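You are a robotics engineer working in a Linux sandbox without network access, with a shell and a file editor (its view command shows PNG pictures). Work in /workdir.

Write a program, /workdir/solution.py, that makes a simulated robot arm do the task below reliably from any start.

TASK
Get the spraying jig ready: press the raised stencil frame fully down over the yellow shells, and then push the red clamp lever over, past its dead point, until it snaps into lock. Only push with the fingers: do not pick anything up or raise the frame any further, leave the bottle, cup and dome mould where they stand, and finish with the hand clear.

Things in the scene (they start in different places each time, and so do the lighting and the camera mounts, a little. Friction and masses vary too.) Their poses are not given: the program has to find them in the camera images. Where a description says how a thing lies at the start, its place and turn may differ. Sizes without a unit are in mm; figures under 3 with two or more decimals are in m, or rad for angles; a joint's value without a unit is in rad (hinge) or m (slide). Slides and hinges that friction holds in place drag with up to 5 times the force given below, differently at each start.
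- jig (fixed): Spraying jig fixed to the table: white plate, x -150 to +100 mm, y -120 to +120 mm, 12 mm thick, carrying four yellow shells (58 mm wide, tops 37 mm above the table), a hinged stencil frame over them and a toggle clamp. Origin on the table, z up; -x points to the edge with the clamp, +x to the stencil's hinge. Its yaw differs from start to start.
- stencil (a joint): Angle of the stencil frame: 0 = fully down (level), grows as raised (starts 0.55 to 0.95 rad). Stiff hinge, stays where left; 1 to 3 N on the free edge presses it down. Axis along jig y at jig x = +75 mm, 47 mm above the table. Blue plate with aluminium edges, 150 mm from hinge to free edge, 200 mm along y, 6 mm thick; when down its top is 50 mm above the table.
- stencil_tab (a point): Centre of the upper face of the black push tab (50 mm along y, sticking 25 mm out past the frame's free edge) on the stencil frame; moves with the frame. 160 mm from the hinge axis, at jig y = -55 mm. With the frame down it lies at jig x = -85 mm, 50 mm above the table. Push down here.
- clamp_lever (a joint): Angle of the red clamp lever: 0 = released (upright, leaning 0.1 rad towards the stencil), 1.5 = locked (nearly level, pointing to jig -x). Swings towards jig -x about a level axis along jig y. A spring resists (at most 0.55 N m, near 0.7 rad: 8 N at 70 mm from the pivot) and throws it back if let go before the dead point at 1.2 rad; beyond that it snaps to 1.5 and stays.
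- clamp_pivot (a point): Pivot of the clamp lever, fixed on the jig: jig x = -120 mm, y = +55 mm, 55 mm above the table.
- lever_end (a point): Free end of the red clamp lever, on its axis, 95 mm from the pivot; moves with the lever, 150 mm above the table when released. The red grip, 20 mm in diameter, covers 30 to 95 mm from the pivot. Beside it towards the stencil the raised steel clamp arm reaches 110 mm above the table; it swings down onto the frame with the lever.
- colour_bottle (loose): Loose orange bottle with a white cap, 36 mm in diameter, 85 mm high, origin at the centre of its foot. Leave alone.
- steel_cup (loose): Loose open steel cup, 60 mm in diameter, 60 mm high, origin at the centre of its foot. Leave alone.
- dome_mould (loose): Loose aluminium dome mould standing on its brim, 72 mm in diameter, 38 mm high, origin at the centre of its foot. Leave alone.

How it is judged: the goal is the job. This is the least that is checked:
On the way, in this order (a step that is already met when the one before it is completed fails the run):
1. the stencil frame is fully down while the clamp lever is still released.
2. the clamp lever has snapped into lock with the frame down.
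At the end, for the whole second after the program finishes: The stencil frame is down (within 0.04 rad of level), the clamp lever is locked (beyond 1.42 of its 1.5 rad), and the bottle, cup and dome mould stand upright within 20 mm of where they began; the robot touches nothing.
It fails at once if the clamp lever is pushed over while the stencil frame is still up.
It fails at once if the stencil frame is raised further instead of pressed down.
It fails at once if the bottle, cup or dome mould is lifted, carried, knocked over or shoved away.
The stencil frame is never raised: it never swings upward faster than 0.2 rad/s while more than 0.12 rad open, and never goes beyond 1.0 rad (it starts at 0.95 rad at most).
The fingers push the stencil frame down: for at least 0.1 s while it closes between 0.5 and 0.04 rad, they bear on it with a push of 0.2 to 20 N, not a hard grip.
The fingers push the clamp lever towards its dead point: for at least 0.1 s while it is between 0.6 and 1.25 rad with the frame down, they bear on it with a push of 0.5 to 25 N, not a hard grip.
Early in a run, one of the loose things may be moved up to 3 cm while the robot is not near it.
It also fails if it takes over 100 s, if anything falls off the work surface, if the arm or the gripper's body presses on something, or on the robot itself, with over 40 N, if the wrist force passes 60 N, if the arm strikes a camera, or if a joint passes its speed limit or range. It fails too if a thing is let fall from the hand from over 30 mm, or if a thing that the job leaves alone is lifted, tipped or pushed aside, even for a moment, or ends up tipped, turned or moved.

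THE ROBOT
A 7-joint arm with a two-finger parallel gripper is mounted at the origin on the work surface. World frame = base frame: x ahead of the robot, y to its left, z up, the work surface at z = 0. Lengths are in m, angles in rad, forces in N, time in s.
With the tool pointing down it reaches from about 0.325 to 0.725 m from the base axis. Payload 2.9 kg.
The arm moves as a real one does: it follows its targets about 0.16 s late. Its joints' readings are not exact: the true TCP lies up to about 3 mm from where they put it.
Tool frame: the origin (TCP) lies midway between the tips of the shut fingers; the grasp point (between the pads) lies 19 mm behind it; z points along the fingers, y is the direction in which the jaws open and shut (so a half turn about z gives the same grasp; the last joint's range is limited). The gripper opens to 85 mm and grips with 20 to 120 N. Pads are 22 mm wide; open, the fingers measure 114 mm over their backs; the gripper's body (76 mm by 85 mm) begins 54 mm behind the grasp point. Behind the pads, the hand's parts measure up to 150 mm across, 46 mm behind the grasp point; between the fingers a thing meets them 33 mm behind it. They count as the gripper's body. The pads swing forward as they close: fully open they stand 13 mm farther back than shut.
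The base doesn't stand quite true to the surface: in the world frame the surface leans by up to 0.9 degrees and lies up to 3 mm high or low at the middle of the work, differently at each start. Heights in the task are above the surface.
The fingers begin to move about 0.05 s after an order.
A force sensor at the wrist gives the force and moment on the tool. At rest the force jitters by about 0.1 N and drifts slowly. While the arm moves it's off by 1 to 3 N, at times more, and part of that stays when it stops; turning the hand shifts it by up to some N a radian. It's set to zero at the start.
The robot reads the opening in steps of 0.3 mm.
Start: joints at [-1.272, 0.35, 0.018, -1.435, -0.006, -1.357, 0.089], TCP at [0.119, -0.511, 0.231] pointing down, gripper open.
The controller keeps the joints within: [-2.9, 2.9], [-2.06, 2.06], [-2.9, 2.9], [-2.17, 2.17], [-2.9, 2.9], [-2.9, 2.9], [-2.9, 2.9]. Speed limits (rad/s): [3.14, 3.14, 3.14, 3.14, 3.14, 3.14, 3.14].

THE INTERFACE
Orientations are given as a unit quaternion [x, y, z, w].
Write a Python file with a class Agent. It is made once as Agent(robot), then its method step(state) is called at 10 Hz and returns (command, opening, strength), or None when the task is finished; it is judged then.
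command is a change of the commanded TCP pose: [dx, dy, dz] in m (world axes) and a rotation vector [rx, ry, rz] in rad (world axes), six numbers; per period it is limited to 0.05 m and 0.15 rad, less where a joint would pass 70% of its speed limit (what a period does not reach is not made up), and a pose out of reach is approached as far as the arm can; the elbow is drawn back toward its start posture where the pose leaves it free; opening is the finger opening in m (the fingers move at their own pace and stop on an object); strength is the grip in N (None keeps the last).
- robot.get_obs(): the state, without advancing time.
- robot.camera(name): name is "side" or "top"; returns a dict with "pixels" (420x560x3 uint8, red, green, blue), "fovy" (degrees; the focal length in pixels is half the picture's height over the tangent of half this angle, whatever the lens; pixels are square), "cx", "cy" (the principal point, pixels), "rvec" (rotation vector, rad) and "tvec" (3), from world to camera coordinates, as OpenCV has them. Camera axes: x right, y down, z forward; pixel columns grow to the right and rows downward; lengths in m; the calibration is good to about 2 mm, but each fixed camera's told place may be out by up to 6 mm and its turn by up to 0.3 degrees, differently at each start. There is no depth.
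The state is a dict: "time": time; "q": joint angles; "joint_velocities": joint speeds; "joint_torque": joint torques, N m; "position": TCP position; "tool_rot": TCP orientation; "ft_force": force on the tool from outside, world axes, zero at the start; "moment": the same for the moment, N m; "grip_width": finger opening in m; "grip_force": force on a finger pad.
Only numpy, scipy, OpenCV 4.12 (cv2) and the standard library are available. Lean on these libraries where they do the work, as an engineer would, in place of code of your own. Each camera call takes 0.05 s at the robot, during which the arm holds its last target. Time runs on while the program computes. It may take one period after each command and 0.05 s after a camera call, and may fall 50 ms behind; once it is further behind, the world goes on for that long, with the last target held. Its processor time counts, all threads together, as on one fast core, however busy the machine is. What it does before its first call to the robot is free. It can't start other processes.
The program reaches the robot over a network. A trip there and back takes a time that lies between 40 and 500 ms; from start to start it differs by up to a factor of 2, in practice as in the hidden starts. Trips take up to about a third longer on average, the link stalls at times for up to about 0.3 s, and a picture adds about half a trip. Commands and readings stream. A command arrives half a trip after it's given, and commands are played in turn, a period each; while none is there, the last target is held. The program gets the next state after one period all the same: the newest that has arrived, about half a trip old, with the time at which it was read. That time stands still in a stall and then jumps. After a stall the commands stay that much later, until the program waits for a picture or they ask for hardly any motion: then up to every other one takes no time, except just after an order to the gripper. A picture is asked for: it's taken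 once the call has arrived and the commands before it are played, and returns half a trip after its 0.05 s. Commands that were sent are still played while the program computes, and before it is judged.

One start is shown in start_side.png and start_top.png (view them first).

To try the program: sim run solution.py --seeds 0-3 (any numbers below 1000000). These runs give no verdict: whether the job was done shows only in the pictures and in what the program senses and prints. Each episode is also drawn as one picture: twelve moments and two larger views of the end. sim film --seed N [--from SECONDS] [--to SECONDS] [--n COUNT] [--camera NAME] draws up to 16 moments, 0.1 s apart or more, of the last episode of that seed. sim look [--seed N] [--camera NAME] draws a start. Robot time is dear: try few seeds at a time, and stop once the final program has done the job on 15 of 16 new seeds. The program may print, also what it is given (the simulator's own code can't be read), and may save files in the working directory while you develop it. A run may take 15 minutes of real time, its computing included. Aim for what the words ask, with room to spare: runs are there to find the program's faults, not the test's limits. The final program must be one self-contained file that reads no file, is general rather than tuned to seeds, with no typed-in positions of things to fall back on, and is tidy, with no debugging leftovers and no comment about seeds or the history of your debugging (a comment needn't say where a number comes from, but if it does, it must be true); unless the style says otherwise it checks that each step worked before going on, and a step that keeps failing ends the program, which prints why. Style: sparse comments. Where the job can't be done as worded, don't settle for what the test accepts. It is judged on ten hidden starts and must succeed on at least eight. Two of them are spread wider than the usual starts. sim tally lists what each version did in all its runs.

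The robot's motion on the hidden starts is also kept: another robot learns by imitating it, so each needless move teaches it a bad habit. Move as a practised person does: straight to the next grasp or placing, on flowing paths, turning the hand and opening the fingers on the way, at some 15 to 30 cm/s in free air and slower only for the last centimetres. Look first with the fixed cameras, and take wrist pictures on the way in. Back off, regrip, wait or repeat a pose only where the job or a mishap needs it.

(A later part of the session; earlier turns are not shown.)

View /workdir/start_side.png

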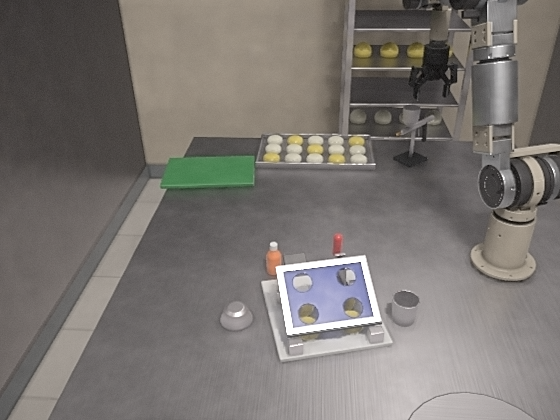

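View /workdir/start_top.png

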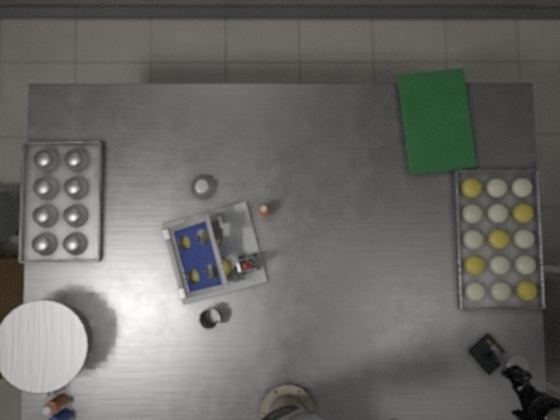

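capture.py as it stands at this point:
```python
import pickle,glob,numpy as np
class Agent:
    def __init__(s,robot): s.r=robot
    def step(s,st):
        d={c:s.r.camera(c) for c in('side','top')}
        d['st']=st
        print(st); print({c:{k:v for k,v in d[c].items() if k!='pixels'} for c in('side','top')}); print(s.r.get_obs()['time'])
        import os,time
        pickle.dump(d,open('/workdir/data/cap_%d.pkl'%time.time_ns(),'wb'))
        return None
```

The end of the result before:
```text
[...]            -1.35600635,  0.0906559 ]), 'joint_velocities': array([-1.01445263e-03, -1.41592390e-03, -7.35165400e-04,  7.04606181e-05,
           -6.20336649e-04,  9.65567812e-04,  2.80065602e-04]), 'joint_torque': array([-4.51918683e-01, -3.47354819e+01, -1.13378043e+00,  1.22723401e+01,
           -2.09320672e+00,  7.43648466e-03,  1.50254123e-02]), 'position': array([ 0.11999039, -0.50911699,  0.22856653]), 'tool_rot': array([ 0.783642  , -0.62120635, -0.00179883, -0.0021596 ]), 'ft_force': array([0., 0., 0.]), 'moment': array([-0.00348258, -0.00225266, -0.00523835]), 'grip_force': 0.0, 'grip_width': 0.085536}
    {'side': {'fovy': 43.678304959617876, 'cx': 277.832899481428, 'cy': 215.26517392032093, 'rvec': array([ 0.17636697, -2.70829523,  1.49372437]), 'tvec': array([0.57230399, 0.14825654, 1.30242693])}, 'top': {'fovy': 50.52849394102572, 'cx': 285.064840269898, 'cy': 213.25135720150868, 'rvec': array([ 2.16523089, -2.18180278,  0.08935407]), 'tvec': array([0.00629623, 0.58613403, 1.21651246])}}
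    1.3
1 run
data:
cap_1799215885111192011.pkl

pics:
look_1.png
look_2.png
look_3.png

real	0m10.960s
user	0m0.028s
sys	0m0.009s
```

```bash
cd /workdir; mv data/cap_* data/s0.pkl; for s in 1 2 3 4 7 8 9 11; do sim run capture.py --seeds $s | egrep "ran|^    [0-9]"; mv data/cap_* data/s$s.pkl; done
python3 -c "
import cv2,pickle,numpy as np
rows=[]
for s,cs,ct in [(0,(280,230),(315,215)),(1,(295,285),(228,232)),(8,(250,300),(205,200))]:
  d=pickle.load(open(f'data/s{s}.pkl','rb'))
  r=[]
  for c,p in(('side',cs),('top',ct)):
    im=d[c]['pixels'][p[1]-70:p[1]+70,p[0]-90:p[0]+90,::-1]
    r.append(cv2.resize(im,None,fx=5,fy=5,interpolation=cv2.INTER_CUBIC))
    R=cv2.Rodrigues(d[c]['rvec'])[0];print(c,-R.T@d[c]['tvec'],d[c]['fovy'])
  rows.append(np.hstack(r))
cv2.imwrite('z.png',np.vstack(rows))
"
```

View /workdir/z.png

```text
seed 1: ran (3.09 s)
    1.5333
seed 2: ran (2.4 s)
    0.9333
seed 3: ran (2.76 s)
    1.2
seed 4: ran (2.43 s)
    0.925
seed 7: ran (2.45 s)
    0.9833
seed 8: ran (2.45 s)
    0.9667
seed 9: ran (2.44 s)
    0.95
seed 11: ran (3.0 s)
    1.4417
side [0.45851424 1.08484103 0.81161099] 43.678304959617876
top [ 0.47685237 -0.00509385  1.26336106] 50.52849394102572
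side [0.46799093 1.10657824 0.81464603] 43.678304959617876
top [0.4749537  0.01708149 1.2829765 ] 50.52849394102572
side [0.47728221 1.09427877 0.83743087] 43.678304959617876
top [0.49764254 0.02608543 1.27783324] 50.52849394102572
```

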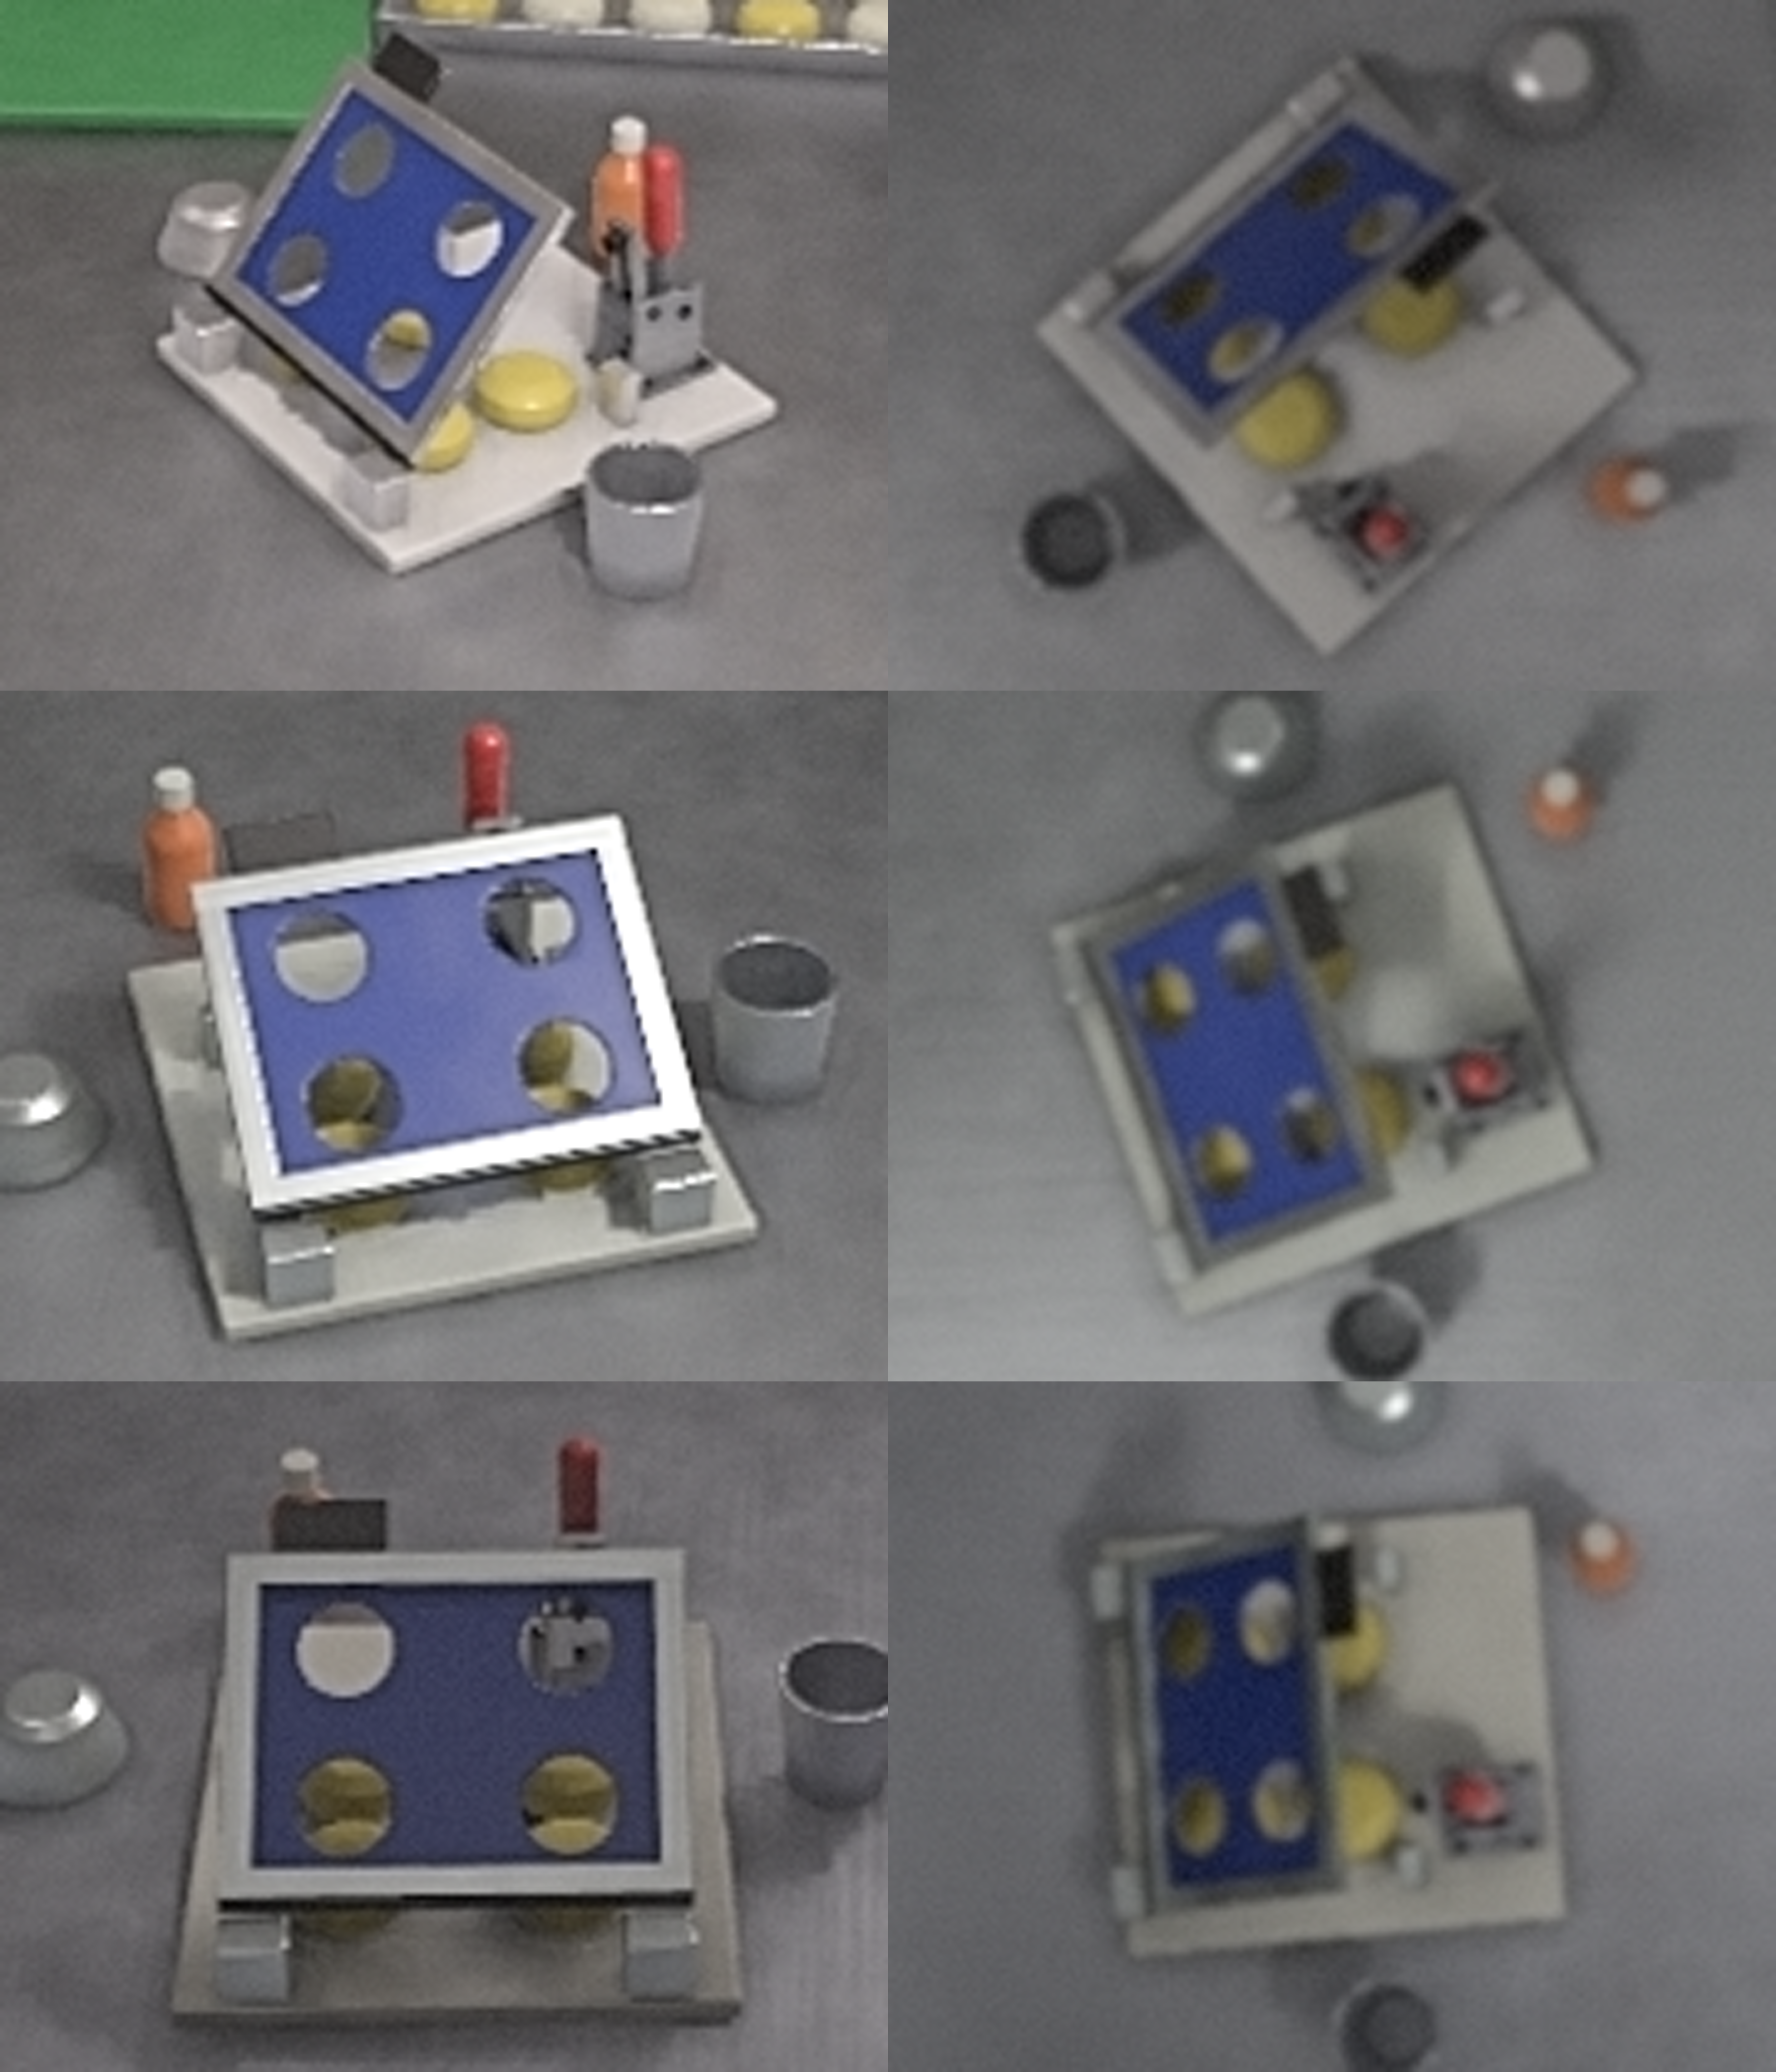

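```bash
cd /workdir; cat > perc.py <<'E'
import cv2,numpy as np,pickle,time
from scipy.optimize import least_squares
from scipy.spatial.transform import Rotation as Rot
class View:
    def __init__(s,shot):
        s.rgb=shot['pixels'].astype(np.float32)
        s.f=s.rgb.shape[0]/2/np.tan(np.radians(shot['fovy'])/2)
        s.c=np.array([shot['cx'],shot['cy']]); s.R=Rot.from_rotvec(shot['rvec']).as_matrix(); s.t=np.array(shot['tvec'])
    def project(s,p):
        q=p@s.R.T+s.t
        return s.c+s.f*q[...,:2]/q[...,2:]
    def at_height(s,px,z):
        o=-s.R.T@s.t; d=s.R.T@np.append((px-s.c)/s.f,1)
        return o+d*(z-o[2])/d[2]
def outline(rgb):
    b=cv2.GaussianBlur(rgb[...,2]-rgb[...,:2].max(2),(0,0),0.7)
    sat=b/(cv2.GaussianBlur(rgb[...,2],(0,0),0.7)+20)
    n,lab,st,cen=cv2.connectedComponentsWithStats(((sat>0.17)&(b>12)).astype(np.uint8))
    k=1+np.argmax(st[1:,4]); x,y,w,h,a=st[k]
    x0,y0=max(x-5,0),max(y-5,0)
    crop=b[y0:y+h+5,x0:x+w+5]; m=(lab==k)[y0:y+h+5,x0:x+w+5]
    lev=0.5*np.median(crop[m])
    up=cv2.resize(crop*cv2.dilate(m.astype(np.uint8),np.ones((5,5))),None,fx=4,fy=4,interpolation=cv2.INTER_LINEAR)
    c=max(cv2.findContours((up>lev).astype(np.uint8),cv2.RETR_EXTERNAL,cv2.CHAIN_APPROX_NONE)[0],key=cv2.contourArea)[:,0]
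    c=c[np.linspace(0,len(c)-1,80).astype(int)]
    return (c+.5)/4-.5+[x0,y0],a,np.sort(st[1:,4])[-2:],lev
def world(pose,p):
    c,s=np.cos(pose[2]),np.sin(pose[2])
    return p@np.array([[c,s,0],[-s,c,0],[0,0,1]])+[pose[0],pose[1],0]
def frame(a,r,y,h=.003):
    r=np.asarray(r);return np.stack([.075-r*np.cos(a)+h*np.sin(a),y+0*r,.047+r*np.sin(a)+h*np.cos(a)],-1)
def dist(q,pts):
    e=np.roll(q,-1,0)-q; n=np.c_[e[:,1],-e[:,0]]/np.linalg.norm(e,axis=1)[:,None]
    n*=np.sign(np.sum(n*(q-q.mean(0)),1))[:,None]
    return (pts@n.T-np.sum(n*q,1)).max(1)
def res(p,vs,os_,dim):
    r0,r1,w=dim
    P=world(p,frame(p[3],[r0,r0,r1,r1],np.array([-w,w,w,-w])))
    return np.concatenate([dist(v.project(P+p[4+3*i:7+3*i]),o) for i,(v,o) in enumerate(zip(vs,os_))]+[p[4:]/.004])
if __name__=='__main__':
  rows=[]
  for s in [0,1,2,3,4,7,8,9,11]:
    d=pickle.load(open(f'data/s{s}.pkl','rb')); vs=[View(d[c]) for c in('side','top')]
    O=[outline(v.rgb) for v in vs]; os_=[o[0] for o in O]
    c=vs[1].at_height(os_[1].mean(0),.1)
    f=least_squares(lambda p:res(p[:10],vs,os_,(.075-p[10],.075+p[10],p[11])),[c[0],c[1]-.02,1.57,.75]+[0]*6+[.063,.088],x_scale=[.01,.01,.1,.1]+[.01]*8)
    p=f.x; print(s,p[:4].round(3),(p[4:]*1e3).round(1),np.std(f.fun[:80]).round(2),np.std(f.fun[80:160]).round(2),f.fun[:80].mean().round(2),f.fun[80:160].mean().round(2),[o[2] for o in O])
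    r=[]
    for i,v in enumerate(vs):
        cc=v.project(world(p,np.array([-.03,0,.08]))).astype(int); x0,y0=cc-[70,60]
        im=cv2.resize(v.rgb[y0:y0+120,x0:x0+140,::-1].astype(np.uint8),None,fx=4,fy=4,interpolation=cv2.INTER_CUBIC)
        def dr(P,col):
            q=(v.project(world(p,np.array(P))+p[4+3*i:7+3*i])-[x0,y0]+.5)*4-.5
            cv2.polylines(im,[q.round().astype(np.int32)],True,col,1)
        dr(frame(p[3],[0,0,.15,.15],np.array([-.1,.1,.1,-.1])),(0,255,0))
        dr(frame(p[3],[.15,.15,.175,.175],np.array([-.08,-.03,-.03,-.08])),(0,255,255))
        dr([[-.15,-.12,.012],[-.15,.12,.012],[.1,.12,.012],[.1,-.12,.012]],(255,255,0))
        dr([[-.12,.055,.055],[-.12+.095*np.sin(.1),.055,.055+.095*np.cos(.1)]],(0,255,0))
        r.append(im)
    rows.append(np.hstack(r))
  cv2.imwrite('z.png',np.vstack([np.hstack(rows[i:i+2]) for i in(0,2,4,6)]))
E
python3 perc.py
```

View /workdir/z.png

```text
0 [ 0.584 -0.071  0.71   1.09 ] [-3.7  6.2 -4.4  3.7 -6.2 -3.2 61.3 85.7] 1.3 3.71 0.15 -0.42 [array([1733], dtype=int32), array([1212], dtype=int32)]
1 [0.529 0.199 1.874 0.765] [ 3.3 -2.6 -3.1 -3.3  2.6  4.3 50.7 81.4] 5.14 4.52 -0.1 0.13 [array([2893], dtype=int32), array([1665], dtype=int32)]
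2 [0.665 0.098 1.219 1.068] [  2.3  -3.1 -11.   -2.3   3.1  10.   56.5  81.6] 4.59 3.27 -0.29 0.26 [array([2628], dtype=int32), array([ 40, 907], dtype=int32)]
3 [ 0.497 -0.099  1.79   0.851] [ 0.4  2.5 -3.1 -0.4 -2.5 -0.5 51.4 78.2] 4.22 4.94 0.02 -0.02 [array([2087], dtype=int32), array([ 182, 1779], dtype=int32)]
4 [0.611 0.1   1.707 1.083] [  2.9  -3.6 -13.8  -3.    3.6  12.   52.3  77.3] 5.92 3.56 -0.31 0.39 [array([2892], dtype=int32), array([ 36, 887], dtype=int32)]
7 [0.639 0.015 0.82  1.083] [ 2.1  3.1 -1.5 -2.1 -3.1 -2.  62.3 86.2] 0.97 2.93 0.06 -0.29 [array([1829], dtype=int32), array([ 70, 964], dtype=int32)]
8 [0.612 0.231 1.673 0.799] [ -1.4  -4.2 -16.5   1.4   4.2  14.6  48.3  76. ] 6.55 4.48 -0.35 0.42 [array([2877], dtype=int32), array([  99, 1337], dtype=int32)]
9 [0.633 0.031 2.061 0.874] [-2.2  6.8 -7.9  2.3 -6.8 -1.4 50.8 77. ] 4.43 4.71 0.07 -0.09 [array([2167], dtype=int32), array([1421], dtype=int32)]
11 [0.576 0.185 1.173 0.957] [ -5.1  10.7   3.5   5.1 -10.7 -11.6  49.7  70.6] 5.96 3.48 0.33 -0.45 [array([2672], dtype=int32), array([110, 632], dtype=int32)]
```

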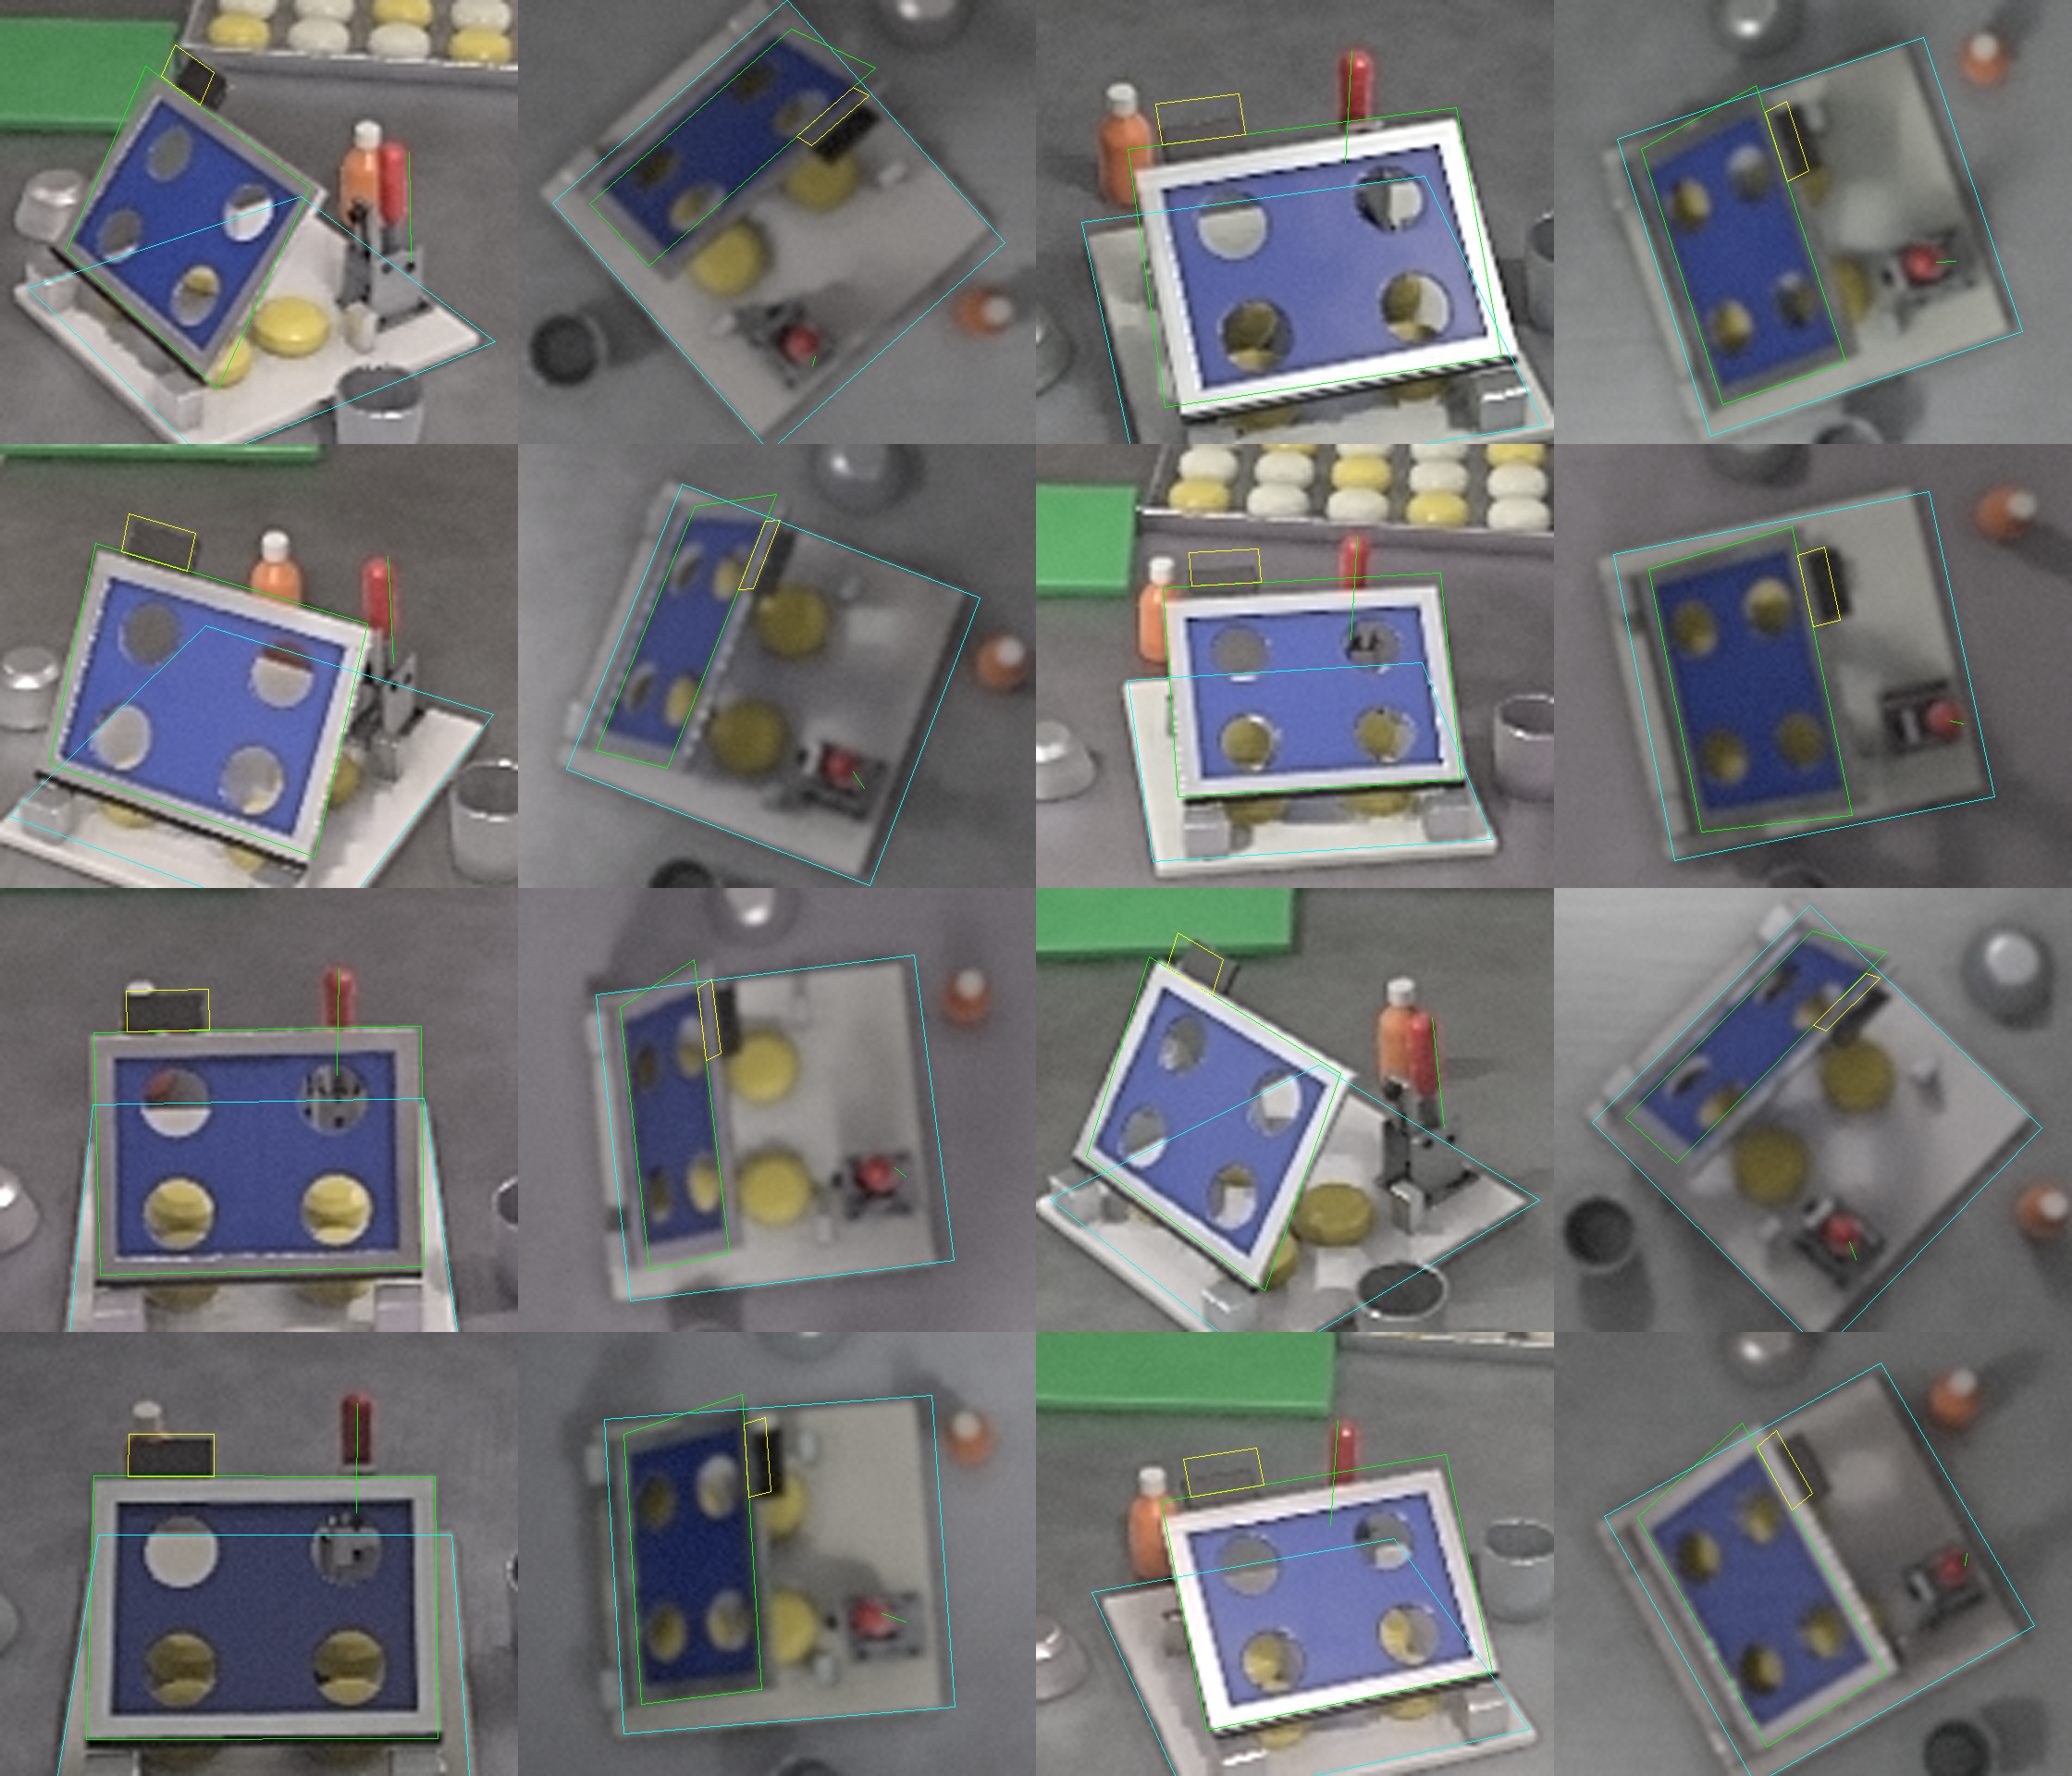

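```bash
cd /workdir; python3 - <<'E'
s=open('perc.py').read()
s=s.replace("b=cv2.GaussianBlur(rgb[...,2]-rgb[...,:2].max(2),(0,0),0.7)","b=cv2.GaussianBlur(np.maximum(rgb[...,2]-rgb[...,:2].mean(2),0),(0,0),0.5)")
s=s.replace("    c=c[np.linspace","    hull=np.zeros(up.shape,np.uint8); cv2.polylines(hull,[cv2.convexHull(c)],True,1,7); c=c[hull[c[:,1],c[:,0]]>0]\n    c=c[np.linspace")
s=s.replace("x_scale=","loss='soft_l1',x_scale=")
open('perc.py','w').write(s)
E
python3 perc.py
```

View /workdir/z.png

```text
0 [ 0.593 -0.07   0.714  0.905] [-3.1  0.1 -4.6  3.1 -0.1  1.9 60.  84.9] 0.32 0.37 -0.07 0.02 [array([1763], dtype=int32), array([1240], dtype=int32)]
1 [0.524 0.207 1.913 0.603] [ 2.1 -3.4 -1.3 -2.1  3.4  5.2 59.5 84.9] 0.33 0.31 -0.09 0.08 [array([2967], dtype=int32), array([1723], dtype=int32)]
2 [0.67  0.109 1.227 0.928] [ 1.9 -0.6 -7.  -1.9  0.6  4.  60.2 86. ] 0.22 0.36 -0.09 0.08 [array([2659], dtype=int32), array([ 46, 932], dtype=int32)]
3 [ 0.496 -0.092  1.81   0.679] [-0.6  0.7 -2.6  0.6 -0.7  0.7 60.  85.1] 0.26 0.29 -0.03 0.0 [array([2119], dtype=int32), array([ 208, 1829], dtype=int32)]
4 [0.612 0.114 1.7   0.946] [ 2.6 -0.1 -5.5 -2.6  0.1  2.4 59.3 84.7] 0.26 0.41 -0.06 0.05 [array([2934], dtype=int32), array([ 42, 903], dtype=int32)]
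7 [0.646 0.017 0.824 0.944] [  3.   -0.4  -1.2  -3.    0.4   1.2  60.6 -86.1] 0.29 0.38 -0.07 0.03 [array([1881], dtype=int32), array([ 80, 992], dtype=int32)]
8 [0.61  0.244 1.686 0.656] [-1.8 -2.  -2.9  1.8  2.   5.  59.  85. ] 0.3 0.37 -0.08 0.07 [array([2929], dtype=int32), array([ 107, 1400], dtype=int32)]
9 [0.627 0.037 2.055 0.688] [-2.2  4.9 -7.2  2.2 -4.9 -0.7 58.3 83.9] 0.29 0.31 0.03 -0.06 [array([2190], dtype=int32), array([1451], dtype=int32)]
11 [0.57  0.19  1.175 0.851] [ 6.3  2.4 -1.1 -6.3 -2.4 -1.2 59.  84.3] 0.28 0.34 0.01 -0.06 [array([2698], dtype=int32), array([ 10, 780], dtype=int32)]
```

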